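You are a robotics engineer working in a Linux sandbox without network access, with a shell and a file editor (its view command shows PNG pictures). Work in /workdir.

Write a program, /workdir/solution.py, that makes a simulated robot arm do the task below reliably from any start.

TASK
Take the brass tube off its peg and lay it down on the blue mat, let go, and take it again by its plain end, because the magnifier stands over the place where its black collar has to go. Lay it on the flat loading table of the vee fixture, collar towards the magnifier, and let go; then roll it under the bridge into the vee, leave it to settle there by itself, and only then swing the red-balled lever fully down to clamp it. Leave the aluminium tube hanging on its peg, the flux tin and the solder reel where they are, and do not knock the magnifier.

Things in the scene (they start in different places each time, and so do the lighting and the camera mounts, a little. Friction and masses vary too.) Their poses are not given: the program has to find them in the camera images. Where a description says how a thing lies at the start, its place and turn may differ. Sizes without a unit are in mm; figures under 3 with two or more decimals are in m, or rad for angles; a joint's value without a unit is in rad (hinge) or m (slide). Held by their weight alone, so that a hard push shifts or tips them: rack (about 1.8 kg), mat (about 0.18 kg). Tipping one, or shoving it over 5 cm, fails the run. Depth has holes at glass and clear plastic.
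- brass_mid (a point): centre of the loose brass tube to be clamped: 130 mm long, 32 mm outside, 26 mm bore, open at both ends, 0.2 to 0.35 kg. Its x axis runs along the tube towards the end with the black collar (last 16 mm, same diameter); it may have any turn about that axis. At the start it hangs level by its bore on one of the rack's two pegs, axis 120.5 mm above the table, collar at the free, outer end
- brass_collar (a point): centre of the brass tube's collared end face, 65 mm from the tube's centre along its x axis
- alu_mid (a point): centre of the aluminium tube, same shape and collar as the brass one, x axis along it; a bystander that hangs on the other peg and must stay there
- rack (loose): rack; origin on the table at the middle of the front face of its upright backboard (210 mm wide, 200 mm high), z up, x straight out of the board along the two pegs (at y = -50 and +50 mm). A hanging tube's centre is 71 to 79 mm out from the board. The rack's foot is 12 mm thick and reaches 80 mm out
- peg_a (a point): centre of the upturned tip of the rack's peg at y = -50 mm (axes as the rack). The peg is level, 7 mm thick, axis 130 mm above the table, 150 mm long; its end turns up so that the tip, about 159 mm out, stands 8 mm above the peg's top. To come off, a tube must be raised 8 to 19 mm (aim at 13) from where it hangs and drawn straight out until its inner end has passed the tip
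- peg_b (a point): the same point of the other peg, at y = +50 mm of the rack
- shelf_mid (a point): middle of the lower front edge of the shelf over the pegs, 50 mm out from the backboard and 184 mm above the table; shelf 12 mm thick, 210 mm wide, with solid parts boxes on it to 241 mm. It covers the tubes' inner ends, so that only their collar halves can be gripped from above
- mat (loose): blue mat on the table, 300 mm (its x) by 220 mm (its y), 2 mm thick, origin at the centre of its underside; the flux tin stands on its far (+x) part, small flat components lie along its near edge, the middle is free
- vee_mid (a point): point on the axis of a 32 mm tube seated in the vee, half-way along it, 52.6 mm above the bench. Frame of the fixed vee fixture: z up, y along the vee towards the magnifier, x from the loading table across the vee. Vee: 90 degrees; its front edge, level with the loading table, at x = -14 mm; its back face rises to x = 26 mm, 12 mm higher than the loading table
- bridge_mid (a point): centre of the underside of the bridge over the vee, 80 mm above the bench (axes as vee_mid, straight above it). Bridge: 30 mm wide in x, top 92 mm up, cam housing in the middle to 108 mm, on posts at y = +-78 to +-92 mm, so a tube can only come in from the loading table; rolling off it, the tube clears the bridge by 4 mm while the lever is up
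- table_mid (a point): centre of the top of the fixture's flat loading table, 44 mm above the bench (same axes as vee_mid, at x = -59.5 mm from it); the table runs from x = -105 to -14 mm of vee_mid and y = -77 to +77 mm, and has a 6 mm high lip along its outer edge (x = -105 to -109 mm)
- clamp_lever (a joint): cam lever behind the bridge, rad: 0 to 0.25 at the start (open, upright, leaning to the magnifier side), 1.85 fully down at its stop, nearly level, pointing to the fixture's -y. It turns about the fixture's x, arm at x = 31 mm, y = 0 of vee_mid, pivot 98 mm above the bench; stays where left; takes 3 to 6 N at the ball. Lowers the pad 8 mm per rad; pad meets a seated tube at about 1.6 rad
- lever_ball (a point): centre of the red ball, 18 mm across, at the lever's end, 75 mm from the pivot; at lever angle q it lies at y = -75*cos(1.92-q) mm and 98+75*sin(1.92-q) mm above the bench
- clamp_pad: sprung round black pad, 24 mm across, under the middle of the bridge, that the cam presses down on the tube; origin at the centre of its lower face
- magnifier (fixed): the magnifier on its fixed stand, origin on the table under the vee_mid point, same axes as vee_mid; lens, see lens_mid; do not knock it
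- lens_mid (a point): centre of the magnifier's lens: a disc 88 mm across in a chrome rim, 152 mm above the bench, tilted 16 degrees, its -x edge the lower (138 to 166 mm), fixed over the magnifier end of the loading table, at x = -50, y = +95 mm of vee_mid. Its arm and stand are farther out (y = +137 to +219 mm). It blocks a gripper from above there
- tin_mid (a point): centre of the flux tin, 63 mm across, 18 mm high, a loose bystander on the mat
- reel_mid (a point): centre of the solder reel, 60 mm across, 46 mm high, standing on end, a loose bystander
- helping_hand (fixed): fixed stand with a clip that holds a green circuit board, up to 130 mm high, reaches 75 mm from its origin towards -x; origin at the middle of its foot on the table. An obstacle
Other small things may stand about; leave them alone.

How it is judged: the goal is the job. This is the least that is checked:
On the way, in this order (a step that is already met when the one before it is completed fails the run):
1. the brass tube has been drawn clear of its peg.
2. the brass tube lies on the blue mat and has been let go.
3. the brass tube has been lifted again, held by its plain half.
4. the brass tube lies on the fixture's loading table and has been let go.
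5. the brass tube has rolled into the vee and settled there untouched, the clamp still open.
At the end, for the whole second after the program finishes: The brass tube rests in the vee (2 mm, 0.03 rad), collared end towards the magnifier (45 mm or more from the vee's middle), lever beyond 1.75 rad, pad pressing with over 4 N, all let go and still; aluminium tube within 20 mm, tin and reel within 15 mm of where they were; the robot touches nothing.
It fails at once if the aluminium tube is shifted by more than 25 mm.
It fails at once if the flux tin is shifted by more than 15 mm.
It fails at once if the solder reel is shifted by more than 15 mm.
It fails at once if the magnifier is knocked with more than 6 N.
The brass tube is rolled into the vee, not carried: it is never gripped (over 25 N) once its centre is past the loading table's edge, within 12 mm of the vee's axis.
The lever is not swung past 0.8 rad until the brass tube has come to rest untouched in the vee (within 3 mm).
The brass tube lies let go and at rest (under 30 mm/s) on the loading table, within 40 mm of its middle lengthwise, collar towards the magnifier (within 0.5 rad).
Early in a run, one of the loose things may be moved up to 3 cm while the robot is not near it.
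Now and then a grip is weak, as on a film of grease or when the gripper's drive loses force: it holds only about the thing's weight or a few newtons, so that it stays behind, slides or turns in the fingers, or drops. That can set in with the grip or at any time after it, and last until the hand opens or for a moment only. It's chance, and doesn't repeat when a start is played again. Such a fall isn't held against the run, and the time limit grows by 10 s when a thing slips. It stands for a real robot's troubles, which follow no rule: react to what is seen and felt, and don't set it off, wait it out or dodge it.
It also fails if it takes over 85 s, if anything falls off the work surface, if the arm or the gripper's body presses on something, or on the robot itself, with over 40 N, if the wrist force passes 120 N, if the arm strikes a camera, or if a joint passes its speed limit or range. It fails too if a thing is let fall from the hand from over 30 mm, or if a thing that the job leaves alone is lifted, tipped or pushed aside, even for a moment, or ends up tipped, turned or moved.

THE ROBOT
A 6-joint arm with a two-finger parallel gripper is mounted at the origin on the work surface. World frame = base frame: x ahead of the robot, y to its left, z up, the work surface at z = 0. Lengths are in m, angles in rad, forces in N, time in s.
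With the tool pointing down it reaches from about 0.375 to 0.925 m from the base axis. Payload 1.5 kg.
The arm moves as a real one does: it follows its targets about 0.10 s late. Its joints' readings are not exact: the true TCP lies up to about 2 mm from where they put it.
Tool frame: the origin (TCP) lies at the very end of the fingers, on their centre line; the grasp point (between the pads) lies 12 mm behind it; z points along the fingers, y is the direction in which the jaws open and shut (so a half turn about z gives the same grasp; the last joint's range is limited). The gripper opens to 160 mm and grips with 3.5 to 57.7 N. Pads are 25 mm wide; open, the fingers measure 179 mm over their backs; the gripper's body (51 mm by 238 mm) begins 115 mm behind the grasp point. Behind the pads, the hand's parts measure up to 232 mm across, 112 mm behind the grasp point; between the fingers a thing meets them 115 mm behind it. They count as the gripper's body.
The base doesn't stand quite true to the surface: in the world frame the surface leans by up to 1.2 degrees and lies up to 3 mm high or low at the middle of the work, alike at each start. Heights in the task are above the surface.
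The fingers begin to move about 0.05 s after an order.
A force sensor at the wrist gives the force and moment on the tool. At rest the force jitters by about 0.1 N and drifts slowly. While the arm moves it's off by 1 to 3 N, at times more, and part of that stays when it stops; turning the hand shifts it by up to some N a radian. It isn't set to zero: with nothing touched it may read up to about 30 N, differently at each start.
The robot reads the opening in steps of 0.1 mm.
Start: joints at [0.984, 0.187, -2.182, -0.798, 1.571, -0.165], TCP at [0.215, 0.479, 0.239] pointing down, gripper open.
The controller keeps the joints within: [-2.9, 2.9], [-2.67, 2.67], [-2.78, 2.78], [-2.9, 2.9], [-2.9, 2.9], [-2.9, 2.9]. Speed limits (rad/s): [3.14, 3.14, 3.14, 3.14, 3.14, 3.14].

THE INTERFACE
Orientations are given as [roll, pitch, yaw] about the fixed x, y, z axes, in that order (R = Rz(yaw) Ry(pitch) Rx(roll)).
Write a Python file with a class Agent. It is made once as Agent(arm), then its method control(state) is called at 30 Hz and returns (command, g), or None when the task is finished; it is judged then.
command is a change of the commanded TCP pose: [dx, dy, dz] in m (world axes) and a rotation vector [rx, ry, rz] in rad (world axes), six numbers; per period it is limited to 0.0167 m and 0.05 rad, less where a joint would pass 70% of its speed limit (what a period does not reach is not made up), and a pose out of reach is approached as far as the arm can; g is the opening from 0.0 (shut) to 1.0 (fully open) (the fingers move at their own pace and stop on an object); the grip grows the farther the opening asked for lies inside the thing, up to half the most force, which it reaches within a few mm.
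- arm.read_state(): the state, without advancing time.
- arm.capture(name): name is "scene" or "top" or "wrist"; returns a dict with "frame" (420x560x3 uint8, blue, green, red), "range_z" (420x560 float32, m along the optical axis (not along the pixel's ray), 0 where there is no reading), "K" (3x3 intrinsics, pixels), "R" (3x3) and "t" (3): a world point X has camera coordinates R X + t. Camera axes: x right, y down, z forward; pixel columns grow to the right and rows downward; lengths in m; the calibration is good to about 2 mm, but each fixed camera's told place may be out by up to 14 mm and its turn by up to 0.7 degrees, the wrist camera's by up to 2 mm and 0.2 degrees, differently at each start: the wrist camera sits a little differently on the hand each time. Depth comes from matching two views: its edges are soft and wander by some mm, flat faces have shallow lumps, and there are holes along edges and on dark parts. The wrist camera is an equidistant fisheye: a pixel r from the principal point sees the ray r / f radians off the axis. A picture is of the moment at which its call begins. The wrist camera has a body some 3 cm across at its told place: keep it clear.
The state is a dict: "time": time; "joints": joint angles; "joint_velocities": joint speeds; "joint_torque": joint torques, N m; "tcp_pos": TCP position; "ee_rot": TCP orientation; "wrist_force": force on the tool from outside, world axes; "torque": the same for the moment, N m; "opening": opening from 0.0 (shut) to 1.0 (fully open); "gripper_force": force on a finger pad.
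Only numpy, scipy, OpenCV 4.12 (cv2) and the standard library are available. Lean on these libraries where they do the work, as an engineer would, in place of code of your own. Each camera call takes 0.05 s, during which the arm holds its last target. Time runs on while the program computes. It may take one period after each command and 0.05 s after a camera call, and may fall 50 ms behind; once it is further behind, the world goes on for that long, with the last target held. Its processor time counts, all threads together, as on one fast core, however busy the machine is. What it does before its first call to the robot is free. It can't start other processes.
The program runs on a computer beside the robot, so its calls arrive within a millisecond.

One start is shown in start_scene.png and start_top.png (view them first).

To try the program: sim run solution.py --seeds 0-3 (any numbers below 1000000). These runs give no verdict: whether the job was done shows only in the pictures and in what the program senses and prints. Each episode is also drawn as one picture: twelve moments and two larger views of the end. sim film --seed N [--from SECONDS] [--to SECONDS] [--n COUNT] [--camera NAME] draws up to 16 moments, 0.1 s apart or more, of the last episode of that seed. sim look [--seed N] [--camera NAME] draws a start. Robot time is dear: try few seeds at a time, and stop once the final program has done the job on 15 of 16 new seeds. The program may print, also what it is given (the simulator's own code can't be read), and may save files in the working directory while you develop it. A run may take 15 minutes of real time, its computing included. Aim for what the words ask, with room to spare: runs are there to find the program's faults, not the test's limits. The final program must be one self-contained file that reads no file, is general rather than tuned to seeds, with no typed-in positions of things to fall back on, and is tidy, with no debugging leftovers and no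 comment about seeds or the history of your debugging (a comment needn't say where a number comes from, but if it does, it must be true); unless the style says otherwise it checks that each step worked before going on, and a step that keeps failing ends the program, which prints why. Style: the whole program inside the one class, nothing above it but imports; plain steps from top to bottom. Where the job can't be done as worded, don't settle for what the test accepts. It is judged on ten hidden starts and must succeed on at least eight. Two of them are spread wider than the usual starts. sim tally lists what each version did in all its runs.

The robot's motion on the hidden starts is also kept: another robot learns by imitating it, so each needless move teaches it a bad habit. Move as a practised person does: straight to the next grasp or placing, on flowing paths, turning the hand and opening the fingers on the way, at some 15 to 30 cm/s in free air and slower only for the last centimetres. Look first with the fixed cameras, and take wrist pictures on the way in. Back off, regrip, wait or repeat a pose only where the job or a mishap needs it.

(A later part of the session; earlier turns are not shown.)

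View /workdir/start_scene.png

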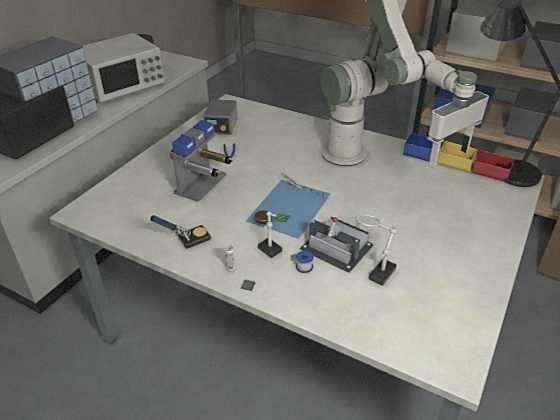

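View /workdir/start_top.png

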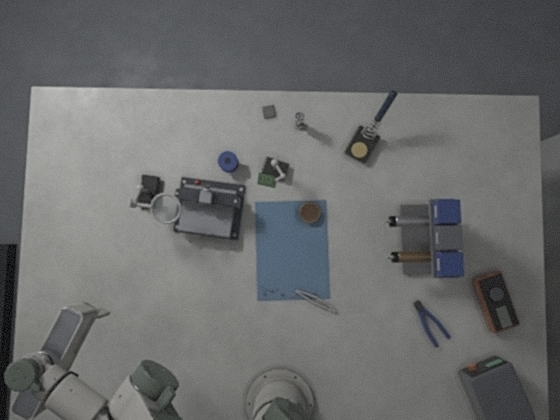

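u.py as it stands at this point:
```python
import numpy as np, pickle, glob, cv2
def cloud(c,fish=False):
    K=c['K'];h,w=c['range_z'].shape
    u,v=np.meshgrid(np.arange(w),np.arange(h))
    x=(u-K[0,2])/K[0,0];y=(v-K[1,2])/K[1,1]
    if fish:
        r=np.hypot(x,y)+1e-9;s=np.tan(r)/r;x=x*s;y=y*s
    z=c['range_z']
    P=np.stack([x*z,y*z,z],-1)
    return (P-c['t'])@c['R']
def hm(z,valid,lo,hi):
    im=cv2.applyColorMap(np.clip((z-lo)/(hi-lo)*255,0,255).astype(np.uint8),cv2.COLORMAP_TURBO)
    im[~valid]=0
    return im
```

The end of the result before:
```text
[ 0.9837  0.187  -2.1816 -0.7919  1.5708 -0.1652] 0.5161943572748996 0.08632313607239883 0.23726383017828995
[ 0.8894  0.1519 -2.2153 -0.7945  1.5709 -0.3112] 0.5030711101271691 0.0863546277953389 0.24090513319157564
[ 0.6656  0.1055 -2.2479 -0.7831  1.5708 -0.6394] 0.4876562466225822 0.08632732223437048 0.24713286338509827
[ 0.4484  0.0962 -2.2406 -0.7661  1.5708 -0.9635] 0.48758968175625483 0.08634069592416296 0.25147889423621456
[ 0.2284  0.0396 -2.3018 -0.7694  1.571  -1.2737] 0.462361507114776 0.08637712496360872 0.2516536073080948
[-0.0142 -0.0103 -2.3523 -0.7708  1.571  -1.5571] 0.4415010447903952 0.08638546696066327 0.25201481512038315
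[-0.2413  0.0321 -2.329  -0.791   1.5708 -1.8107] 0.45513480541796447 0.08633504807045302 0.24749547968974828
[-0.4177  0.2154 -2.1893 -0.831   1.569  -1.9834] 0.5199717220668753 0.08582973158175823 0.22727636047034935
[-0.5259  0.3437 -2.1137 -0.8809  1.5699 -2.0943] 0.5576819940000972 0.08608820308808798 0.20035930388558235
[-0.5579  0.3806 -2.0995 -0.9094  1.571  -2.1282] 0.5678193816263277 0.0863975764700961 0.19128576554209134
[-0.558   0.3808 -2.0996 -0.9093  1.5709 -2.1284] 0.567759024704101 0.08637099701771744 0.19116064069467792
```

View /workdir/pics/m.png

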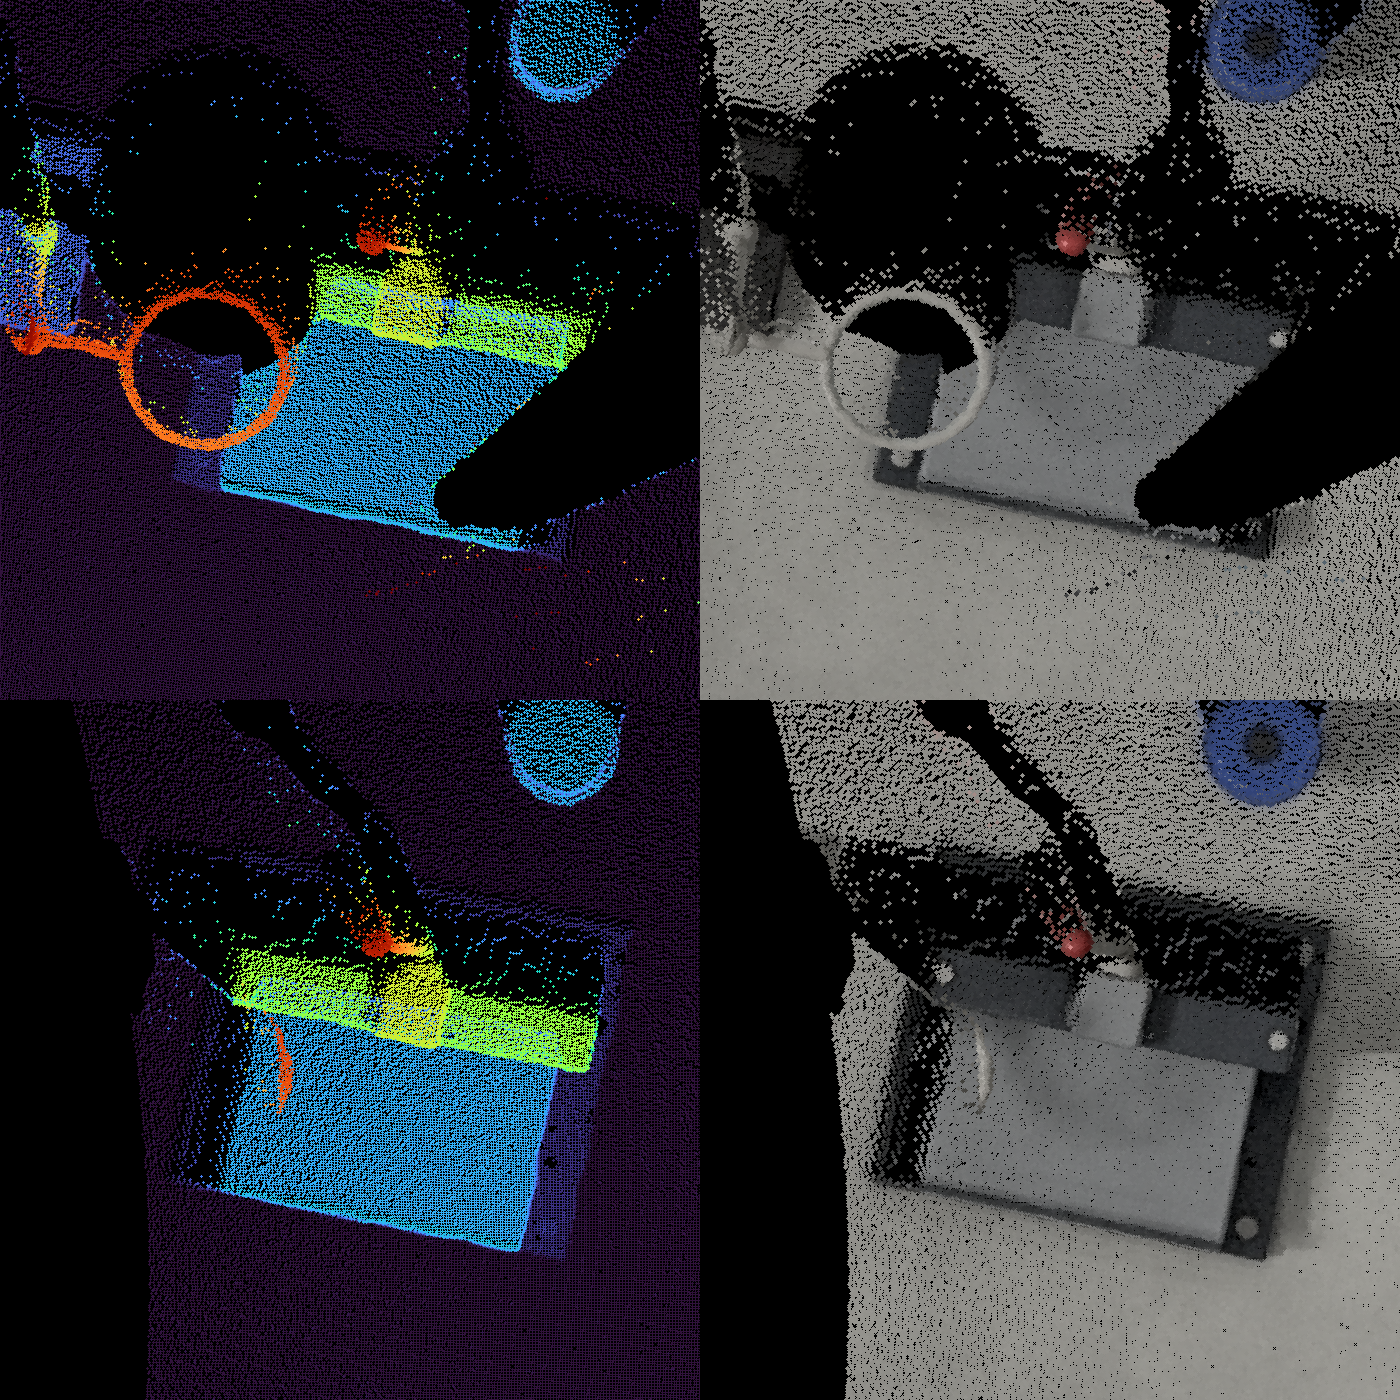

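```bash
cd /workdir; cat > v.py <<'E'
from u import *
from scipy.optimize import least_squares
np.set_printoptions(precision=4,suppress=True,linewidth=160)
L=[]
for f in sorted(glob.glob('d/c2_*')): L+=pickle.load(open(f,'rb'))[0]
q=np.array([l['joints'] for l in L]);p=np.array([l['tcp_pos'] for l in L])
r=p[:,0]*np.cos(q[:,0])+p[:,1]*np.sin(q[:,0])
a=q[:,1];b=q[:,1]-q[:,2];c=b+q[:,3]
print(c[::30])
A=np.vstack([np.c_[np.sin(a),np.sin(b),np.ones(len(a)),0*a,-(c-np.pi/2)],np.c_[np.cos(a),np.cos(b),0*a,np.ones(len(a)),-.1*(c-np.pi/2)*0]])
x,res,_,_=np.linalg.lstsq(A,np.r_[r,p[:,2]],rcond=None);print(x,np.sqrt(res/len(A)))
for z in(.02,.055,.1,.2):
  for R in(.3,.33,.36,.39,.42):
    rr=np.sqrt(R*R-.0863**2)-x[2];zz=z-x[3]
    print(z,R,np.arccos(np.clip((rr*rr+zz*zz-x[0]**2-x[1]**2)/(2*x[0]*x[1]),-1,1)))
E
python3 v.py
```

```text
[1.5767 1.5706 1.5712 1.5709 1.571  1.5709 1.5716 1.5711 1.5744 1.5707]
[0.4204 0.3337 0.2067 0.0641 0.2749] [0.0002]
0.02 0.3 3.0600956591945656
0.02 0.33 2.9187535551391957
0.02 0.36 2.8150040492743553
0.02 0.39 2.7198119474681373
0.02 0.42 2.627997410418861
0.055 0.3 3.141592653589793
0.055 0.33 2.951083763582016
0.055 0.36 2.8363575740135216
0.055 0.39 2.736321311303917
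0.055 0.42 2.6416661862511712
0.1 0.3 3.097145926801679
0.1 0.33 2.92956106029113
0.1 0.36 2.8223510932165246
0.1 0.39 2.725543579143688
0.1 0.42 2.6327629138327975
0.2 0.3 2.786937102432138
0.2 0.33 2.7296859950847376
0.2 0.36 2.664268679140792
0.2 0.39 2.5933592990206042
0.2 0.42 2.518485144333626
```

```bash
cd /workdir; cat > v.py <<'E'
from u import *
fs=sorted(glob.glob('d/cap_*.pkl'))
np.set_printoptions(precision=3,suppress=True,linewidth=160)
def plane(P):
    A=np.c_[P[:,:2],np.ones(len(P))];k=np.abs(P[:,2])<.04
    for tol in(.012,.006,.004,.003):
        c=np.linalg.lstsq(A[k],P[k,2],rcond=None)[0];r=P[:,2]-A@c;k=np.abs(r)<tol
    return c,r[k].std()
for f in fs:
    d=pickle.load(open(f,'rb'))
    c=d['top'];P=cloud(c);ok=(c['range_z']>0)&(P[...,0]>.2)&(P[...,0]<1)&(abs(P[...,1])<.7);ct=plane(P[ok][::5])
    z=P[...,2]-(P[...,0]*ct[0][0]+P[...,1]*ct[0][1]+ct[0][2])
    m=cv2.morphologyEx((ok&(z>.08)&(z<.118)).astype(np.uint8),cv2.MORPH_OPEN,np.ones((3,3)))
    n,lab=cv2.connectedComponents(m);s=''
    for i in range(1,n):
        Q=P[lab==i][:,:2]
        if len(Q)>80:
            (x,y),(a,b),t=cv2.minAreaRect(Q.astype(np.float32));s+=' | %d (%.3f %.3f) %.3f %.3f %.0f'%(len(Q),x,y,a,b,t)
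    print(s)
E
python3 v.py
```

```text
 | 120 (0.676 -0.075) 0.041 0.033 70 | 656 (0.473 0.341) 0.181 0.047 89
 | 617 (0.470 0.138) 0.043 0.176 11
 | 679 (0.540 0.263) 0.050 0.183 3
 | 602 (0.470 0.155) 0.175 0.046 87
 | 635 (0.467 0.351) 0.049 0.182 0
 | 644 (0.499 0.261) 0.047 0.184 8
 | 83 (0.642 0.025) 0.025 0.033 72 | 617 (0.606 0.211) 0.180 0.050 78
 | 653 (0.501 0.219) 0.051 0.180 10
 | 636 (0.517 0.165) 0.179 0.051 80
 | 614 (0.481 0.159) 0.043 0.178 5
 | 94 (0.632 0.075) 0.027 0.033 82 | 613 (0.525 0.217) 0.049 0.178 1
 | 633 (0.563 0.200) 0.180 0.050 87
```

```bash
cd /workdir; cat > solution.py <<'E'
import cv2
import numpy as np
from scipy.optimize import least_squares
from scipy.spatial.transform import Rotation


class Agent:
    """Moves the brass tube from its peg, by way of the mat, into the vee and clamps it.

    Lengths are in metres in the bench frame: the world frame levelled onto the surface.
    A pose is [x, y, z, yaw, pitch] of an x axis: for the hand the axis across the pads
    (towards the wrist camera), for the tube its own axis (towards the collar).
    The steps are generators that yield one command per control period; see job().
    """

    RADIUS, HALF, COLLAR = 0.016, 0.065, 0.016       # the tube
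    TABLE_TOP, BRIDGE_TOP, SEAT = 0.044, 0.092, 0.0526   # heights of the fixture
    LEVER_X, PIVOT_Z, LEVER = 0.031, 0.098, 0.075
    STROKE, PAD = 0.160, 0.012     # full opening; grasp point behind the TCP
    COLLAR_GRIP, PLAIN_GRIP = 0.022, -0.038          # grips along the tube, from its centre
    FAST, CARRY, NEAR, SLOW = 0.28, 0.20, 0.12, 0.05   # m/s
    TURN, BLEND = 1.0, 0.28        # rad/s; seconds over which a corner is rounded
    CELL, CORNER, CELLS = 0.005, np.array([0.1, -0.8]), (200, 320)   # the map of the bench
    TRIES = 4

    def __init__(self, arm):
        self.arm = arm
        self.rays = {}
        self.level, self.origin = np.eye(3), np.zeros(3)
        self.heights = np.zeros(self.CELLS, np.float32)
        self.blue = np.zeros(self.CELLS, np.uint8)
        self.opening = self.STROKE
        self.steps = self.job()

    def control(self, state):
        self.state = state
        try:
            return next(self.steps, None)
        except RuntimeError as reason:
            print(f"Stopped: {reason}")
            return None

    # ------------------------------------------------------------------ the job

    def job(self):
        tube = self.survey()
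        tube = yield from self.go_to_rack(tube)
        yield from self.take_off_peg(tube)
        tube = yield from self.lay_on_mat()
        tube = yield from self.load_fixture(tube)
        ball = yield from self.roll_into_vee(tube)
        yield from self.clamp(ball)
        print("Done: the brass tube is clamped in the vee.")

    def survey(self):
        """Level the frame on the bench, then find the fixture and the tube from the top."""
        self.level, self.origin = self.bench_plane(self.look("wrist"))
        self.top_fix = None
        for _ in range(self.TRIES):
            self.top = self.look_from_top()
            self.fixture = self.find_fixture(self.top)
            tube = self.find_tube(self.top, lowest=0.10)
            if self.fixture is not None and tube is not None:
                self.start_path()
                return tube
        raise RuntimeError("the top camera does not show the fixture and the brass tube")

    def go_to_rack(self, tube):
        """Cross to the rack; the wrist camera measures the fixture in passing."""
        self.opening = 0.060
        passing = self.fixture[:2] + [-0.11, -0.19]
        yield from self.move([*passing, self.goal[2], (self.goal[3] + 2 * tube[3]) / 3, 0], self.FAST)
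        view = self.look("wrist")
        measured = self.fit_fixture(view, self.fixture)
        self.top_shift = np.zeros(3)
        if measured is not None:
            self.top_shift[:2] = (measured - self.fixture)[:2]
            self.fixture = measured
        self.pending = view
        tube[:3] += self.top_shift
        tube[4] = 0
        above = self.grip_pose(tube, self.COLLAR_GRIP + 0.035, 0.090)
        yield from self.move((self.goal + above) / 2 + [0, 0, 0.01, 0, 0], self.FAST)
        self.add_to_map(self.top, self.top_shift)
        self.add_to_map(view)
        yield from self.move(above, self.FAST)
        return tube

    def take_off_peg(self, tube):
        """Grip the collar half, raise the tube and draw it straight off the peg."""
        peg = None
        for _ in range(self.TRIES):
            tube = yield from self.reach_for(tube, self.COLLAR_GRIP, 0.060)
            if peg is None:
                peg = np.r_[tube[:4], 0]
            if (yield from self.close_on(2 * self.RADIUS)):
                yield from self.move(self.goal + [0, 0, peg[2] + 0.013 - tube[2], 0, 0], self.SLOW)
                yield from self.settle()
                self.see_held()
                if self.held is not None and abs(self.held_pose()[2] - peg[2] - 0.013) < 0.004 \
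                        and abs(self.held[4] - tube[4]) < 0.04:
                    self.watch()
                    yield from self.move(self.hand_for(self.along(self.held_line(peg), 0.004)), self.SLOW)
                    if (yield from self.move(self.hand_for(self.along(peg, 0.180, 0.013)), self.NEAR,
                                             lambda: self.slipped() or self.pushed(7))):
                        return
                    yield from self.settle()
            self.see_held()
            print("The grip at the peg did not hold.")
            if self.held is not None:
                tube = self.held_pose()
                out = self.local(peg, tube[:3])[0]
                if out > 0.140 or abs(tube[4]) > 0.5:
                    yield from self.move(self.along(self.goal, max(0.180 - out, 0)), self.NEAR)
                    return
                self.zero_force()
                back = self.along(np.r_[self.goal[:4], 0], -out) + [0, 0, 0, 0, self.goal[4]]
                yield from self.move(back, self.SLOW * 1.5, lambda: self.pushed(7))
                yield from self.move(self.goal - [0, 0, max(tube[2] - peg[2], 0), 0, 0], self.SLOW,
                                     lambda: self.pushed(7))
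                yield from self.settle()
            yield from self.let_go(0.060)
            yield from self.move(np.r_[self.along(self.goal, 0.02, 0.06)[:4], 0], self.NEAR)
            tube = yield from self.search(peg)
            if tube[2] < 0.09:
                self.held = None
                return
        raise RuntimeError("the tube could not be drawn off its peg")

    def lay_on_mat(self):
        """Lay the tube on a free part of the mat and let go; returns where it lies."""
        for _ in range(self.TRIES):
            if self.held is not None:
                yield from self.put_on_mat()
            tube = yield from self.look_after_letting_go(self.PLAIN_GRIP)
            if self.is_on_mat(tube):
                return tube
            print("The tube does not lie on the mat.")
            yield from self.pick_up(tube, 0.0)
        raise RuntimeError("the tube could not be laid on the mat")

    def load_fixture(self, tube):
        """Take the tube by its plain half and lay it on the loading table."""
        for _ in range(self.TRIES + 1):
            yield from self.pick_up(tube, self.PLAIN_GRIP)
            if self.held is not None and not (yield from self.put_on_table()):
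                print("The tube slipped on the way to the fixture.")
                if self.held is not None:
                    yield from self.put_on_mat()
            tube = yield from self.look_after_letting_go(self.PLAIN_GRIP)
            x, y, z = self.local(self.fixture, tube[:3])
            skew = self.wrap(tube[3] - self.fixture[3] - np.pi / 2)
            if -0.095 < x < -0.020 and abs(y) < 0.009 and abs(skew) < 0.10 \
                    and abs(z - self.TABLE_TOP - self.RADIUS) < 0.006:
                return tube
        raise RuntimeError("the tube could not be laid square on the loading table")

    def roll_into_vee(self, tube):
        """Push the tube at its middle with the shut fingers until it rolls off the table.

        The hand is turned so that its body passes beside the lever's ball; a corner of the
        fingers then leads. Returns the ball's place once the tube is seen to lie seated.
        """
        turn, lead, side = np.pi / 2 - 0.5, 0.0143, 0.0064
        x, y, _ = self.local(self.fixture, tube[:3])
        for attempt in range(self.TRIES):
            self.opening = 0.001
            behind = x - self.RADIUS - lead - 0.008
            yield from self.move(self.at_fixture(behind, y - side, 0.088, turn), self.NEAR)
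            yield from self.move(self.at_fixture(behind, y - side, 0.055, turn), self.NEAR)
            yield from self.pause(0.1)
            self.zero_force()
            end = -0.010 + 0.002 * attempt - self.RADIUS - lead
            yield from self.move(self.at_fixture(end, y - side, 0.055, turn), 0.07, lambda: self.pushed(15))
            yield from self.pause(0.2)
            self.opening = 0.040
            yield from self.move(self.at_fixture(-0.056, y - side, 0.10, turn), self.NEAR)
            yield from self.move(self.at_fixture(-0.050, 0.0, 0.195, np.pi / 2), self.NEAR * 1.3)
            view = self.look("wrist")
            x, y = self.tube_at_vee(view)
            if abs(x) < 0.005:
                return self.find_ball(view)
            print("The tube has not rolled into the vee.")
        raise RuntimeError("the tube does not settle in the vee")

    def clamp(self, ball):
        """Take the lever by its ball and swing it down to its stop."""
        for _ in range(self.TRIES):
            self.opening = 0.040
            yield from self.move(self.ball_grip(ball) + [0, 0, 0.032, 0, 0], self.CARRY)
            ball = self.find_ball(self.look("wrist"))
            yield from self.move(self.ball_grip(ball), self.SLOW * 1.6)
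            yield from self.settle()
            if (yield from self.close_on(0.018)):
                yield from self.swing(self.lever_angle(ball))
            yield from self.let_go(0.032)
            yield from self.move(self.goal + [0, 0, 0.065, 0, 0], self.NEAR)
            yield from self.settle()
            ball = self.find_ball(self.look("wrist"))
            if self.lever_angle(ball) > 1.79:
                return
            print("The lever is not fully down.")
        raise RuntimeError("the lever could not be swung fully down")

    # ------------------------------------------------------------------ parts of the steps

    def reach_for(self, tube, grip, opening):
        """Bring the open fingers round the tube, correcting from wrist pictures on the way."""
        self.opening = opening
        for height in (0.060, 0.040):
            above = self.grip_pose(tube, grip, height)
            if self.goal[2] > above[2] - 0.005 or np.linalg.norm((above - self.goal)[:2]) > 0.012:
                seen = self.find_tube(self.look("wrist"), tube)
                tube = tube if seen is None else seen
                yield from self.move(self.grip_pose(tube, grip, height), self.NEAR)
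        seen = self.find_tube(self.look("wrist"), tube)
        tube = tube if seen is None else seen
        yield from self.move(self.grip_pose(tube, grip, 0.020), self.NEAR)
        yield from self.move(self.grip_pose(tube, grip), self.SLOW * 1.6)
        yield from self.settle()
        self.held = self.in_hand(tube, self.hand())
        return tube

    def pick_up(self, tube, grip):
        """Grip a lying tube and raise it a little; self.held tells whether it came along."""
        above = self.grip_pose(tube, grip, 0.040)
        if np.linalg.norm((above - self.goal)[:2]) > 0.08 or abs(above[3] - self.goal[3]) > 0.5:
            height = max(self.goal[2], self.tallest(self.goal, above) + 0.03, above[2] + 0.04)
            yield from self.move([*self.goal[:2], height, self.goal[3], 0], self.CARRY)
            yield from self.move([*above[:2], height, *above[3:]], self.CARRY)
        tube = yield from self.reach_for(tube, grip, 0.056)
        if not (yield from self.close_on(2 * self.RADIUS)):
            self.held = None
            return
        yield from self.move(self.goal + [0, 0, 0.018, 0, 0], self.SLOW * 1.6)
        yield from self.pause(0.1)
        self.see_held()

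    def put_on_mat(self):
        for _ in range(self.TRIES):
            self.add_to_map(self.see_held())
            if self.held is None:
                return
            spot = self.free_spot()
            self.watch()
            if (yield from self.carry_to(spot, 0.020)):
                break
            yield from self.settle()
        yield from self.set_down(spot)

    def put_on_table(self):
        """Carry the tube in under the magnifier; False if it slipped or met something."""
        if abs(self.held[4]) > 0.15 or self.held[0] < 0.025:
            return False
        height = self.TABLE_TOP + self.RADIUS
        self.watch()
        entry = self.at_fixture(-0.057, -0.045, height, np.pi / 2)
        if (yield from self.carry_to(entry, 0.025)):
            place = self.at_fixture(-0.057, -0.001, height, np.pi / 2)
            if (yield from self.move(self.hand_over(place, 0.010), self.NEAR,
                                     lambda: self.slipped() or self.pushed(10))):
                yield from self.set_down(place)
                return True
        yield from self.settle()
        self.see_held()
        return False

    def carry_to(self, place, gap):
        """Carry the tube over whatever lies between to `gap` above a place."""
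        start, end = self.goal.copy(), self.hand_over(place, gap)
        droop = self.droop()
        below = self.held_pose()[2] - self.hand()[2] - self.RADIUS - droop
        way = np.linspace(start, end, 13)
        needed = np.array([self.tallest(pose, pose, self.held[0]) for pose in way]) + 0.018 - below
        needed[0] = min(needed[0], needed[1])
        blocked = np.flatnonzero(needed > way[:, 2])
        stops = [end]
        if len(blocked):
            stops = [way[max(blocked[0] - 1, 0)].copy(), way[min(blocked[-1] + 1, 12)].copy(), end]
            for stop in stops[:2]:
                stop[2] = max(stop[2], needed[blocked].max())
        for stop in stops:
            if not (yield from self.move(stop, self.CARRY, lambda: self.slipped() or self.pushed(12))):
                return False
        return True

    def set_down(self, place):
        """Lower the tube until it is felt to touch; one that hangs askew is eased down flat."""
        self.see_held()
        if self.held is None:
            return
        yield from self.move(self.hand_over(place, 0.006), self.SLOW * 1.6)
        yield from self.pause(0.15)
        self.zero_force()
        yield from self.move(self.hand_over(place, -0.005), 0.02, lambda: self.force()[2] > 3)
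        self.see_held()
        if self.held is not None and abs(self.held[4]) > 0.05:
            tilt, way = abs(self.held[4]), np.sign(self.held[4])
            arm = self.HALF - way * self.held_offset()
            start, give = self.goal.copy(), 0.0
            for angle in np.linspace(tilt, 0, int(tilt * 30) + 2)[1:]:
                give = np.clip(give + 0.0001 * (self.force()[2] - 4), -0.004, 0.010)
                ahead = arm * (np.cos(angle) - np.cos(tilt)) - self.RADIUS * (np.sin(angle) - np.sin(tilt))
                up = arm * (np.sin(angle) - np.sin(tilt)) + self.RADIUS * (np.cos(angle) - np.cos(tilt))
                pose = self.along(start, way * ahead, up + give)
                pose[2] = max(pose[2], place[2] - self.PAD - 0.001)
                yield from self.move(pose, 0.06)
        yield from self.settle()

    def look_after_letting_go(self, grip):
        """Open, rise clear towards the next grip and see where the tube has come to lie."""
        expected = self.held_pose() if self.held is not None else None
        yield from self.let_go(0.050)
        self.held = None
        yield from self.move(self.goal + [0, 0, 0.036, 0, 0], self.NEAR)
        if expected is not None:
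            seen = self.find_tube(self.look("wrist"), expected)
            if seen is not None and np.linalg.norm((seen - expected)[:3]) < 0.008 and abs(seen[4]) < 0.1:
                return seen
        return (yield from self.search(expected))

    def search(self, expected):
        """Find a tube that is not where it was put, and wait until it lies still."""
        last = None
        for attempt in range(25):
            yield from self.settle()
            view = self.look("wrist")
            tube = self.find_tube(view, whole=True)
            if tube is None and attempt > 0:
                tube = self.find_tube(self.look_from_top(), whole=True)
                if tube is not None:
                    tube[:3] += self.top_shift
            if tube is None and attempt == 0:
                yield from self.move([*self.goal[:2], 0.22, self.goal[3], 0], self.CARRY)
            elif tube is None and attempt == 2:
                yield from self.move([*self.fixture[:2] + [-0.15, 0.10], 0.24, np.pi / 2, 0], self.FAST)
            elif tube is not None and last is not None and np.linalg.norm((tube - last)[:3]) < 0.004:
                return tube
            last = tube
            yield from self.pause(0.3)
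        raise RuntimeError("the brass tube is lost or does not come to rest")

    def swing(self, angle):
        """Lead the ball round the pivot, giving way to sideways force, until the stop is felt."""
        self.zero_force()
        shift = self.goal - self.ball_grip(self.ball_at(angle))
        while angle < 1.92 and self.gap() > 0.010:
            angle += 0.06 if angle < 1.6 else 0.02
            onward = self.ball_at(angle + 0.001) - self.ball_at(angle)
            onward /= np.linalg.norm(onward)
            force = self.force()
            if -force @ onward > 18:
                self.halt()
                break
            sideways = force - (force @ onward) * onward
            shift[:3] += 0.00003 * (sideways - np.clip(sideways, -4, 4))
            yield from self.move(self.ball_grip(self.ball_at(angle)) + shift, 0.09 if angle < 1.6 else 0.03)
        yield from self.pause(0.3, lambda: self.pushed(22))
        self.halt()

    # ------------------------------------------------------------------ the grip

    def close_on(self, width):
        self.opening = width - 0.012
        yield from self.pause(0.6, lambda: self.state["gripper_force"] > 22)
        yield from self.pause(0.06)
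        return abs(self.gap() - width) < 0.004

    def let_go(self, opening):
        self.opening = opening
        yield from self.pause(0.5, lambda: self.gap() > opening - 0.006)

    def gap(self):
        return self.state["opening"] * self.STROKE

    def see_held(self):
        """Measure how the tube sits in the fingers (self.held, None if it is gone)."""
        view = self.look("wrist")
        self.seen_at = self.state["time"]
        if self.gap() < 0.024:
            self.held = None
        elif self.held is not None:
            tube = self.find_tube(view, self.held_pose(view["hand"]))
            if tube is not None:
                self.held = self.in_hand(tube, view["hand"])
        return view

    def watch(self):
        self.held_before = self.held.copy()
        self.zero_force()

    def slipped(self):
        """Whether the tube has moved in the fingers since watch()."""
        weak = self.state["gripper_force"] < 15 or self.gap() < 0.028
        if self.state["time"] - self.seen_at > (0.1 if weak else 0.4):
            self.see_held()
        if self.held is None:
            return True
        change = self.held - self.held_before
        return np.linalg.norm(change[:3]) > 0.005 or abs(change[4]) > 0.05

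    def zero_force(self):
        self.force_zero = self.state["wrist_force"].copy()

    def force(self):
        return (self.state["wrist_force"] - self.force_zero) @ self.level

    def pushed(self, limit):
        return np.linalg.norm(self.force()) > limit

    # ------------------------------------------------------------------ poses

    @staticmethod
    def wrap(angle):
        return (angle + np.pi) % (2 * np.pi) - np.pi

    @staticmethod
    def axes(pose):
        return Rotation.from_euler("yz", [-pose[4], pose[3]]).as_matrix()

    def local(self, pose, points):
        return (points - pose[:3]) @ self.axes(pose)

    def along(self, pose, ahead, up=0.0):
        """The pose moved along its heading and upwards."""
        return pose + [ahead * np.cos(pose[3]), ahead * np.sin(pose[3]), up, 0, 0]

    def at_fixture(self, x, y, z, yaw=0.0):
        return np.r_[self.fixture[:3] + self.axes(self.fixture) @ [x, y, z], self.fixture[3] + yaw, 0]

    def grip_pose(self, tube, grip, above=0.0):
        point = tube[:3] + grip * self.axes(tube)[:, 0]
        bearing = np.arctan2(point[1], point[0]) - 0.2      # about the first joint's angle
        yaw = bearing + np.clip(self.wrap(tube[3] - bearing), -2.8, 2.8)
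        return np.array([point[0], point[1], point[2] - self.PAD + 0.001 + above, yaw, 0])

    def in_hand(self, tube, hand):
        axis = self.axes(tube)[:, 0] @ self.axes(hand)
        return np.r_[self.local(hand, tube[:3]), 0, np.arctan2(axis[2], axis[0])]

    def held_pose(self, hand=None):
        hand = self.hand() if hand is None else hand
        return np.r_[hand[:3] + self.axes(hand) @ self.held[:3], hand[3:] + self.held[3:]]

    def held_line(self, peg):
        return self.along(peg, self.local(peg, self.held_pose()[:3])[0], 0.013)

    def held_offset(self):
        """How far the tube's centre lies along its axis from the grasp point."""
        return (self.held[:3] - [0, 0, self.PAD]) @ self.axes(self.held)[:, 0]

    def hand_for(self, tube):
        """The hand pose that gives the held tube this pose."""
        hand = tube - [0, 0, 0, *self.held[3:]]
        hand[:3] -= self.axes(hand) @ self.held[:3]
        return hand

    def droop(self):
        """How much lower than a level tube's underside the held tube reaches."""
        tilt = abs(self.held[4])
        return self.HALF * np.sin(tilt) + self.RADIUS * (abs(np.cos(tilt)) - 1)

    def hand_over(self, place, gap):
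        """The upright hand's pose with the tube's lowest end `gap` above where it is to lie."""
        tilt = abs(self.held[4])
        back = self.HALF * (1 - np.cos(tilt)) + self.RADIUS * np.sin(tilt)
        tube = self.along(place, -np.sign(self.held[4]) * back, gap + self.droop())
        return self.hand_for(np.r_[tube[:4], self.held[4]])

    def ball_at(self, angle):
        swing = 1.92 - angle
        return self.at_fixture(self.LEVER_X, -self.LEVER * np.cos(swing),
                               self.PIVOT_Z + self.LEVER * np.sin(swing))[:3]

    def ball_grip(self, ball):
        return np.array([ball[0], ball[1], ball[2] - 0.006, self.fixture[3] + np.pi / 2, 0])

    def lever_angle(self, ball):
        _, y, z = self.local(self.fixture, ball)
        return 1.92 - np.arctan2(z - self.PIVOT_Z, -y)

    # ------------------------------------------------------------------ motion

    def hand(self, state=None):
        state = self.state if state is None else state
        x = Rotation.from_euler("xyz", state["ee_rot"]).as_matrix()[:, 0] @ self.level
        guess = state["joints"][0] - state["joints"][5]
        yaw = guess + self.wrap(np.arctan2(x[1], x[0]) - guess)
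        return np.r_[(state["tcp_pos"] - self.origin) @ self.level, yaw, np.arcsin(x[2])]

    def start_path(self):
        self.state = self.arm.read_state()
        self.sent = self.hand()
        self.sent_turn = Rotation.from_euler("xyz", [np.pi, 0, self.state["ee_rot"][2]])
        self.halt()

    def halt(self):
        """Drop the rest of the path and stay where the hand is."""
        self.goal = self.hand()
        self.path = [(self.state["time"], self.goal)]

    def command(self):
        """Follow the path's running mean, which rounds its corners and eases starts and stops."""
        times = [time for time, _ in self.path]
        window = self.state["time"] + 1 / 30 - np.linspace(0, self.BLEND, 15)
        pose = np.array([np.interp(window, times, values).mean()
                         for values in np.array([knot for _, knot in self.path]).T])
        turn = Rotation.from_matrix(self.level @ self.axes(pose) @ np.diag([1, -1, -1]))
        step, spin = pose[:3] - self.sent[:3], (turn * self.sent_turn.inv()).as_rotvec()
        share = 1 / max(1, np.linalg.norm(step) / 0.0155, np.linalg.norm(spin) / 0.042)
        self.sent = np.r_[self.sent[:3] + share * step, pose[3:]]
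        self.sent_turn = Rotation.from_rotvec(share * spin) * self.sent_turn
        return np.r_[self.level @ step, spin] * share, self.opening / self.STROKE

    def move(self, pose, speed, trouble=None):
        """Extend the path to a pose. Returns early enough for the next move to flow on from it,
        or halts and returns False once trouble() holds."""
        pose = np.array(pose, float)
        change = pose - self.goal
        start = max(self.path[-1][0], self.state["time"] - 0.04)
        end = start + max(np.linalg.norm(change[:3]) / speed, np.abs(change[3:]).max() / self.TURN, 0.001)
        self.path = self.path[-40:] + [(start, self.goal), (end, pose)]
        self.goal = pose
        while self.state["time"] + 1 / 30 < end:
            if trouble and trouble():
                self.halt()
                return False
            yield self.command()
        return True

    def pause(self, seconds, until=None):
        end = self.state["time"] + seconds
        while self.state["time"] < end and not (until and until()):
            yield self.command()

    def settle(self):
        """Let the arm reach the end of its path."""
        yield from self.pause(self.path[-1][0] + self.BLEND + 0.10 - self.state["time"])
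        if np.abs(self.state["joint_velocities"]).max() < 0.02:
            self.sent[:3] = self.hand()[:3]

    # ------------------------------------------------------------------ pictures

    def look(self, name):
        """A picture as colours and bench-frame points, without the smeared depth at edges."""
        hand = self.hand(self.arm.read_state())
        shot = self.arm.capture(name)
        self.state = self.arm.read_state()
        depth, K = shot["range_z"], shot["K"]
        if name not in self.rays:
            v, u = np.indices(depth.shape)
            x, y = (u - K[0, 2]) / K[0, 0], (v - K[1, 2]) / K[1, 1]
            r = np.hypot(x, y) + 1e-9
            scale = np.tan(r) / r if name == "wrist" else 1
            self.rays[name] = np.dstack([x * scale, y * scale, np.ones_like(x)]).astype(np.float32)
        turn = self.level.T @ shot["R"].T
        eye = (-shot["R"].T @ shot["t"] - self.origin) @ self.level
        rays = cv2.transform(self.rays[name], turn)
        box = np.ones((3, 3), np.uint8)
        jump = cv2.dilate(depth, box) - cv2.erode(np.where(depth > 0, depth, np.float32(9)), box)
        return {"name": name, "K": K, "turn": turn, "eye": eye, "hand": hand, "rays": rays,
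                "points": rays * depth[..., None] + eye.astype(np.float32),
                "good": (depth > 0) & (jump < 0.03 * depth),
                "hsv": cv2.cvtColor(cv2.blur(shot["frame"], (3, 3)), cv2.COLOR_BGR2HSV)}

    def look_from_top(self):
        """A top picture, with the camera's tilt and height corrected against the bench."""
        view = self.look("top")
        tilt, foot = self.bench_plane(view)
        eye = np.r_[view["eye"][:2], (view["eye"] - foot) @ tilt[:, 2]]
        view["points"] = cv2.transform(view["points"], np.c_[tilt.T, eye - view["eye"] @ tilt])
        view["turn"], view["eye"] = tilt.T @ view["turn"], eye
        return view

    def bench_plane(self, view):
        """The rotation onto the bench surface in a picture, and a point of the surface."""
        points = view["points"][::5, ::5][view["good"][::5, ::5]].astype(float)
        terms = np.c_[points[:, :2], np.ones(len(points))]
        error = points[:, 2]
        for limit in (0.04, 0.012, 0.005, 0.003):
            keep = np.abs(error) < limit
            a, b, c = np.linalg.lstsq(terms[keep], points[keep, 2], rcond=None)[0]
            error = points[:, 2] - terms @ [a, b, c]
        return Rotation.from_rotvec([b, -a, 0]).as_matrix(), np.array([0, 0, c])

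    def brass(self, view):
        return cv2.inRange(view["hsv"], (10, 62, 35), (28, 255, 255)) > 0

    def patches(self, mask, least):
        """The masks of the connected patches with at least so many pixels, largest first."""
        joined = cv2.dilate(mask.astype(np.uint8), np.ones((3, 3), np.uint8))
        count, labels, stats, _ = cv2.connectedComponentsWithStats(joined)
        order = 1 + np.argsort(-stats[1:, cv2.CC_STAT_AREA])
        found = [mask & (labels == k) for k in order[:6] if stats[k, cv2.CC_STAT_AREA] >= least]
        return [patch for patch in found if patch.sum() >= least]

    def brightness(self, view, points):
        rays = (points - view["eye"]) @ view["turn"]
        flat = rays[:, :2] / rays[:, 2:]
        if view["name"] == "wrist":
            r = np.linalg.norm(flat, axis=1, keepdims=True) + 1e-9
            flat *= np.arctan(r) / r
        u, v = np.rint(flat * np.diag(view["K"])[:2] + view["K"][:2, 2]).astype(int).T
        rows, columns = view["good"].shape
        return np.median(view["hsv"][np.clip(v, 0, rows - 1), np.clip(u, 0, columns - 1), 2])

    def find_tube(self, view, guess=None, lowest=0.021, whole=False):
        """The brass tube's pose, from a cylinder fitted to the brass-coloured points."""
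        mask = self.brass(view) & view["good"]
        mask &= (view["points"][..., 2] > lowest) & (view["points"][..., 2] < 0.35)
        for patch in self.patches(mask, 60 if view["name"] == "top" else 400):
            points = view["points"][patch].astype(float)
            centre = points.mean(0)
            if np.hypot(*centre[:2]) > 1.0 or centre[0] < 0.15 \
                    or guess is not None and np.linalg.norm(centre - guess[:3]) > 0.11:
                continue
            frame = np.linalg.eigh(np.cov(points.T))[1].T[::-1]
            sight = centre - view["eye"]
            sight -= (sight @ frame[0]) * frame[0]
            centre += 0.012 * sight / np.linalg.norm(sight)
            sample = points[::len(points) // 500 + 1]

            def line(p):
                axis = frame[0] + p[2:] @ frame[1:]
                return centre + p[:2] @ frame[1:], axis / np.linalg.norm(axis)

            def off_surface(p, points=sample):
                middle, axis = line(p)
                return np.linalg.norm(np.cross(points - middle, axis), axis=1) - self.RADIUS

            fit = least_squares(off_surface, np.zeros(4), loss="soft_l1", f_scale=0.001,
                                x_scale=[0.01, 0.01, 0.2, 0.2], max_nfev=12, ftol=1e-4)
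            middle, axis = line(fit.x)
            on_tube = np.abs(off_surface(fit.x, points)) < 0.004
            if on_tube.mean() < 0.6:
                continue
            if guess is not None and axis @ self.axes(guess)[:, 0] < 0:
                axis = -axis
            ends = np.percentile((points[on_tube] - middle) @ axis, [0.3, 99.7])
            if not 0.050 < ends[1] - ends[0] < 0.135:
                continue
            front = view["eye"] - middle
            front -= (front @ axis) * axis
            front = middle + self.RADIUS * front / np.linalg.norm(front)
            steps = np.linspace(0.004, 0.012, 7)[:, None]
            beyond = [self.brightness(view, front + (ends[0] - steps) * axis),
                      self.brightness(view, front + (ends[1] + steps) * axis)]
            if guess is None and beyond[0] < beyond[1]:
                axis, ends, beyond = -axis, -ends[::-1], beyond[::-1]
            if beyond[1] < 0.6 * np.median(view["hsv"][patch, 2]):
                middle = middle + (ends[1] - self.HALF + self.COLLAR) * axis
            elif guess is not None:
                middle = middle + (ends[0] + self.HALF) * axis
            else:
                continue
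            return np.r_[middle, np.arctan2(axis[1], axis[0]), np.arcsin(axis[2])]
        return None

    def find_fixture(self, view):
        """Look for a bar of the bridge's size and height with the loading table beside it."""
        points, z = view["points"], view["points"][..., 2]
        inside = view["good"] & (points[..., 0] > 0.25) & (np.hypot(points[..., 0], points[..., 1]) < 1.0)
        table = points[inside & (np.abs(z - self.TABLE_TOP) < 0.007)]
        best, most = None, 300
        for patch in self.patches(inside & (z > 0.082) & (z < 0.115), 150):
            bar = points[patch, :2]
            length = np.linalg.eigh(np.cov(bar.T))[1][:, 1]
            span = np.ptp(bar @ length)
            if not 0.13 < span < 0.22:
                continue
            for side in (-np.pi / 2, np.pi / 2):
                pose = np.array([*bar.mean(0), 0, self.wrap(np.arctan2(length[1], length[0]) + side), 0])
                x, y, _ = self.local(pose, table).T
                count = np.sum((np.abs(x + 0.06) < 0.045) & (np.abs(y) < 0.077))
                if count > most:
                    best, most = pose, count
        return None if best is None else self.fit_fixture(view, best)

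    def fit_fixture(self, view, pose):
        """Fit the outlines of the loading table and the bridge round the points at their heights."""
        points = view["points"][view["good"]]
        points = points[(np.abs(points[:, 0] - pose[0]) < 0.17) & (np.abs(points[:, 1] - pose[1]) < 0.17)]
        for reach in (0.028, 0.004):
            x, y, z = self.local(pose, points).T
            flat = (np.abs(x + 0.065) < 0.025) & (np.abs(y) < 0.05) & (np.abs(z - self.TABLE_TOP) < 0.008)
            if flat.sum() < 100:
                return None
            rise = np.median(z[flat]) - self.TABLE_TOP
            table = (np.abs(z - rise - self.TABLE_TOP - 0.002) < 0.007) & (x > -0.109 - reach) \
                & (x < -0.018 - reach) & (np.abs(y) < 0.077 + reach)
            bridge = (np.abs(z - rise - self.BRIDGE_TOP) < 0.005) & (np.abs(x) < 0.015 + reach) \
                & (np.abs(y) < 0.092 + reach) & (np.abs(y) > 0.022 + reach)
            if bridge.sum() < 50:
                return None
            used = np.flatnonzero(table | bridge)
            used = used[::len(used) // 3000 + 1]
            middle = np.where(table[used, None], [-0.050, 0], [0, 0])
            half = np.where(table[used, None], [0.059, 0.077], [0.015, 0.092]) - 0.002
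            seen = np.c_[x[used], y[used]]

            def outside(p):
                moved = (seen - p[:2]) @ [[np.cos(p[2]), -np.sin(p[2])], [np.sin(p[2]), np.cos(p[2])]]
                return np.maximum(np.abs(moved - middle) - half, 0).ravel()

            p = least_squares(outside, np.zeros(3), loss="soft_l1", f_scale=0.002,
                              x_scale=[0.01, 0.01, 0.1], max_nfev=15, ftol=1e-4, gtol=None).x
            pose = pose + np.r_[self.axes(pose) @ [p[0], p[1], rise], p[2], 0]
        return pose

    def tube_at_vee(self, view):
        """The tube's x and y in the fixture, from the strip of it that shows before the bridge."""
        rays = view["rays"][self.brass(view)] @ self.axes(self.fixture)
        eye = self.local(self.fixture, view["eye"])
        x, y, _ = (eye + rays * ((self.SEAT + 0.003 - eye[2]) / rays[:, 2:])).T
        near = (x > -0.115) & (x < 0.0) & (np.abs(y) < 0.09)
        if near.sum() < 40:
            raise RuntimeError("the tube is not to be seen at the vee")
        return np.percentile(x[near], 4) + self.RADIUS, np.percentile(y[near], 1) + self.HALF

    def find_ball(self, view):
        hue, saturation, value = cv2.split(view["hsv"])
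        red = ((hue < 8) | (hue > 172)) & (saturation > 100) & (value > 40) & view["good"]
        for patch in self.patches(red, 40):
            points = view["points"][patch].astype(float)
            sight = points.mean(0) - view["eye"]
            ball = np.median(points, 0) + 0.007 * sight / np.linalg.norm(sight)
            if np.linalg.norm(ball - self.ball_at(self.lever_angle(ball))) < 0.015:
                return ball
        raise RuntimeError("the lever's ball is not to be seen")

    # ------------------------------------------------------------------ the map of the bench

    def cells(self, xy):
        index = np.floor((xy - self.CORNER) / self.CELL).astype(int)
        return tuple(np.clip(index[..., k], 0, self.CELLS[k] - 1) for k in (0, 1))

    def add_to_map(self, view, shift=0.0):
        """Note heights and bare blue mat; the hand and the tube in it are left out."""
        step = 2 if view["name"] == "wrist" else 1
        good = view["good"][::step, ::step]
        points = view["points"][::step, ::step][good] + shift
        blue = cv2.inRange(view["hsv"], (95, 45, 40), (114, 140, 255))[::step, ::step][good] > 0
        x, y, z = self.local(view["hand"], points).T
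        own = (np.abs(x) < 0.14) & (np.abs(y) < 0.13) & (z > 0.09) \
            | (np.abs(x) < 0.13) & (np.abs(y) < 0.05) & (z > -0.12) & (points[:, 2] > 0.021)
        keep = ~own & (points[:, 2] < 0.26) & (np.hypot(points[:, 0], points[:, 1]) > 0.25)
        points, blue = points[keep], blue[keep]
        np.maximum.at(self.heights, self.cells(points[:, :2]), points[:, 2].astype(np.float32))
        low = points[:, 2] < 0.025
        self.blue[self.cells(points[low, :2])] = blue[low] & (points[low, 2] < 0.012)
        if view["name"] == "wrist" and np.sum(blue & low) > 300:
            self.mat_top = float(np.median(points[blue & low, 2]))

    def tallest(self, start, end, offset=0.0):
        """The greatest height under the fingers and a tube on the way between two hand poses."""
        grid = np.mgrid[offset - 0.075:offset + 0.076:self.CELL, -0.03:0.031:self.CELL].reshape(2, -1).T
        count = int(np.linalg.norm((end - start)[:2]) / 0.03) + 1
        return max(self.heights[self.cells(pose[:2] + grid @ self.axes(np.r_[pose[:4], 0])[:2, :2].T)].max()
                   for pose in np.linspace(end, start, count))

    def free_spot(self):
        """The pose for the tube on the mat with the most room for it and for the hand."""
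        here = self.held_pose()
        pose = np.array([0, 0, self.mat_top + self.RADIUS, self.fixture[3] + np.pi / 2, 0])
        if abs(here[3] - pose[3]) < 0.7:
            pose[3] = (pose[3] + here[3]) / 2
        turn = self.axes(pose)[:2, :2]
        mat = cv2.medianBlur(self.blue, 3)
        to_edge = cv2.distanceTransform(mat, cv2.DIST_L2, 5) * self.CELL
        to_tall = cv2.distanceTransform((self.heights < 0.10).astype(np.uint8), cv2.DIST_L2, 5) * self.CELL
        spots = (np.argwhere(to_edge > 0.03) + 0.5) * self.CELL + self.CORNER
        spots = spots[np.linalg.norm(spots, axis=1) > 0.40]
        if not len(spots):
            raise RuntimeError("there is no free place on the mat")
        tube = np.c_[np.linspace(-self.HALF, self.HALF, 7), np.zeros(7)] @ turn.T
        body = np.mgrid[-0.065:0.066:0.026, -0.12:0.121:0.03].reshape(2, -1).T @ turn.T
        room = np.minimum(to_edge[self.cells(spots[:, None] + tube)].min(1), 0.04)
        room += 2 * np.minimum(to_tall[self.cells(spots[:, None] + body)].min(1), 0.025)
        room += 0.3 * np.minimum(to_edge[self.cells(spots)], 0.07)
        pose[:2] = spots[np.argmax(room - 0.05 * np.linalg.norm(spots - here[:2], axis=1))]
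        return pose

    def is_on_mat(self, tube):
        mat = np.argwhere(cv2.medianBlur(self.blue, 5)).astype(np.float32)
        outline = cv2.convexHull((mat + 0.5) * self.CELL + self.CORNER.astype(np.float32))
        ends = (self.along(tube, reach)[:2].tolist() for reach in (-0.055, 0.055))
        return abs(tube[2] - self.mat_top - self.RADIUS) < 0.006 \
            and all(cv2.pointPolygonTest(outline, end, False) > 0 for end in ends)
E
cat > off.py <<'E'
from u import *
import time
from solution import Agent
np.set_printoptions(precision=4,suppress=True,linewidth=170)
class Arm:
    def read_state(s): return s.st
    def capture(s,n): return s.d[n]
def T(f,*a,**k):
    t=time.process_time();r=f(*a,**k);return r,int((time.process_time()-t)*1000)
if __name__=='__main__':
  cv2.setNumThreads(1)
  for f in sorted(glob.glob('d/cap_*.pkl')):
    d=pickle.load(open(f,'rb'));arm=Arm();arm.d=d;arm.st=d['st'];a=Agent(arm);a.state=arm.st
    print(T(a.survey),a.fixture)
  for f in sorted(glob.glob('d/c2_*')):
    log,pics=pickle.load(open(f,'rb'));arm=Arm();arm.d={'wrist':pics[0],'top':pics[1]};arm.st=log[0];a=Agent(arm);a.state=arm.st
    t=a.survey();print(t,a.fixture)
    for c in pics[2:]:
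        arm.d['wrist']=c;arm.st=c['st'];v,ms=T(a.look,'wrist')
        try:b=a.find_ball(v);b=a.local(a.fixture,b)
        except RuntimeError:b=None
        print(ms,T(a.fit_fixture,v,a.fixture),T(a.find_tube,v,t),b,T(a.add_to_map,v)[1])
E
OMP_NUM_THREADS=1 OPENBLAS_NUM_THREADS=1 python3 off.py
```

```text
(array([ 0.4003, -0.2664,  0.12  ,  1.3283,  0.0096]), 252) [0.4608 0.3378 0.0001 0.0456 0.    ]
(array([ 0.473 , -0.3866,  0.1179,  1.7497, -0.0123]), 288) [ 0.463   0.12   -0.0001  0.1976  0.    ]
(array([ 0.5296, -0.3835,  0.1204,  1.4458,  0.0062]), 266) [0.527  0.2613 0.0001 0.0588 0.    ]
(array([ 0.4357, -0.3487,  0.1199,  1.4101, -0.031 ]), 251) [ 0.454   0.1506  0.0013 -0.0741  0.    ]
(array([ 0.4337, -0.3453,  0.1214,  1.3706, -0.0259]), 270) [ 0.4585  0.3452  0.0009 -0.0196  0.    ]
(array([ 0.4824, -0.2851,  0.1198,  1.6106, -0.0223]), 215) [ 0.4901  0.2674 -0.0003  0.1679  0.    ]
(array([ 0.5109, -0.266 ,  0.1197,  1.4662,  0.005 ]), 242) [ 0.579   0.2088 -0.0006 -0.2033  0.    ]
(array([ 0.6139, -0.283 ,  0.12  ,  1.5693, -0.0172]), 264) [ 0.4832  0.2272 -0.0003  0.1263  0.    ]
(array([ 0.5494, -0.2651,  0.119 ,  1.6996, -0.0147]), 210) [ 0.5066  0.165   0.0004 -0.2176  0.    ]
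(array([ 0.6222, -0.3174,  0.1215,  1.678 ,  0.0351]), 214) [0.4704 0.1598 0.0001 0.1665 0.    ]
(array([ 0.4972, -0.3448,  0.1193,  1.4125,  0.0131]), 207) [ 0.5118  0.2017 -0.0008  0.0052  0.    ]
(array([ 0.5207, -0.3695,  0.1215,  1.3385,  0.0023]), 213) [ 0.5614  0.1981  0.     -0.0545  0.    ]
[ 0.5097 -0.2672  0.12    1.5142 -0.0057] [ 0.5784  0.2077 -0.0008 -0.2141  0.    ]
7 (None, 6) (None, 3) None 8
7 (array([ 0.5952,  0.2149, -0.    , -0.2007,  0.    ]), 26) (None, 2) None 7
7 (array([ 0.5951,  0.2136, -0.0001, -0.1962,  0.    ]), 26) (None, 2) None 7
7 (None, 7) (None, 13) None 8
8 (None, 6) (array([ 0.5262, -0.2653,  0.1193,  1.4727,  0.0026]), 14) None 8
8 (None, 8) (array([ 0.5257, -0.2659,  0.1193,  1.4714,  0.003 ]), 12) None 10
7 (None, 7) (array([ 0.5257, -0.2653,  0.1192,  1.4657,  0.0057]), 17) None 10
[ 0.4718 -0.3864  0.1191  1.7473  0.0131] [ 0.4622  0.119  -0.0001  0.1885  0.    ]
7 (None, 7) (None, 3) None 8
7 (array([0.4733, 0.1188, 0.0001, 0.1873, 0.    ]), 39) (None, 3) None 7
7 (array([0.4737, 0.1132, 0.0002, 0.2023, 0.    ]), 28) (None, 2) [0.0411 0.0096 0.1727] 9
7 (None, 7) (None, 3) None 10
7 (None, 7) (array([ 0.4836, -0.3941,  0.1197,  1.7538,  0.0034]), 14) None 8
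9 (None, 6) (array([ 0.4834, -0.3951,  0.1197,  1.7576,  0.0025]), 13) None 10
7 (None, 8) (None, 3) None 10
scipy/optimize/_lsq/common.py:113: RuntimeWarning: invalid value encountered in divide
  p_norm = norm(suf / denom)
scipy/optimize/_lsq/common.py:115: RuntimeWarning: invalid value encountered in divide
  phi_prime = -np.sum(suf ** 2 / denom**3) / p_norm
```

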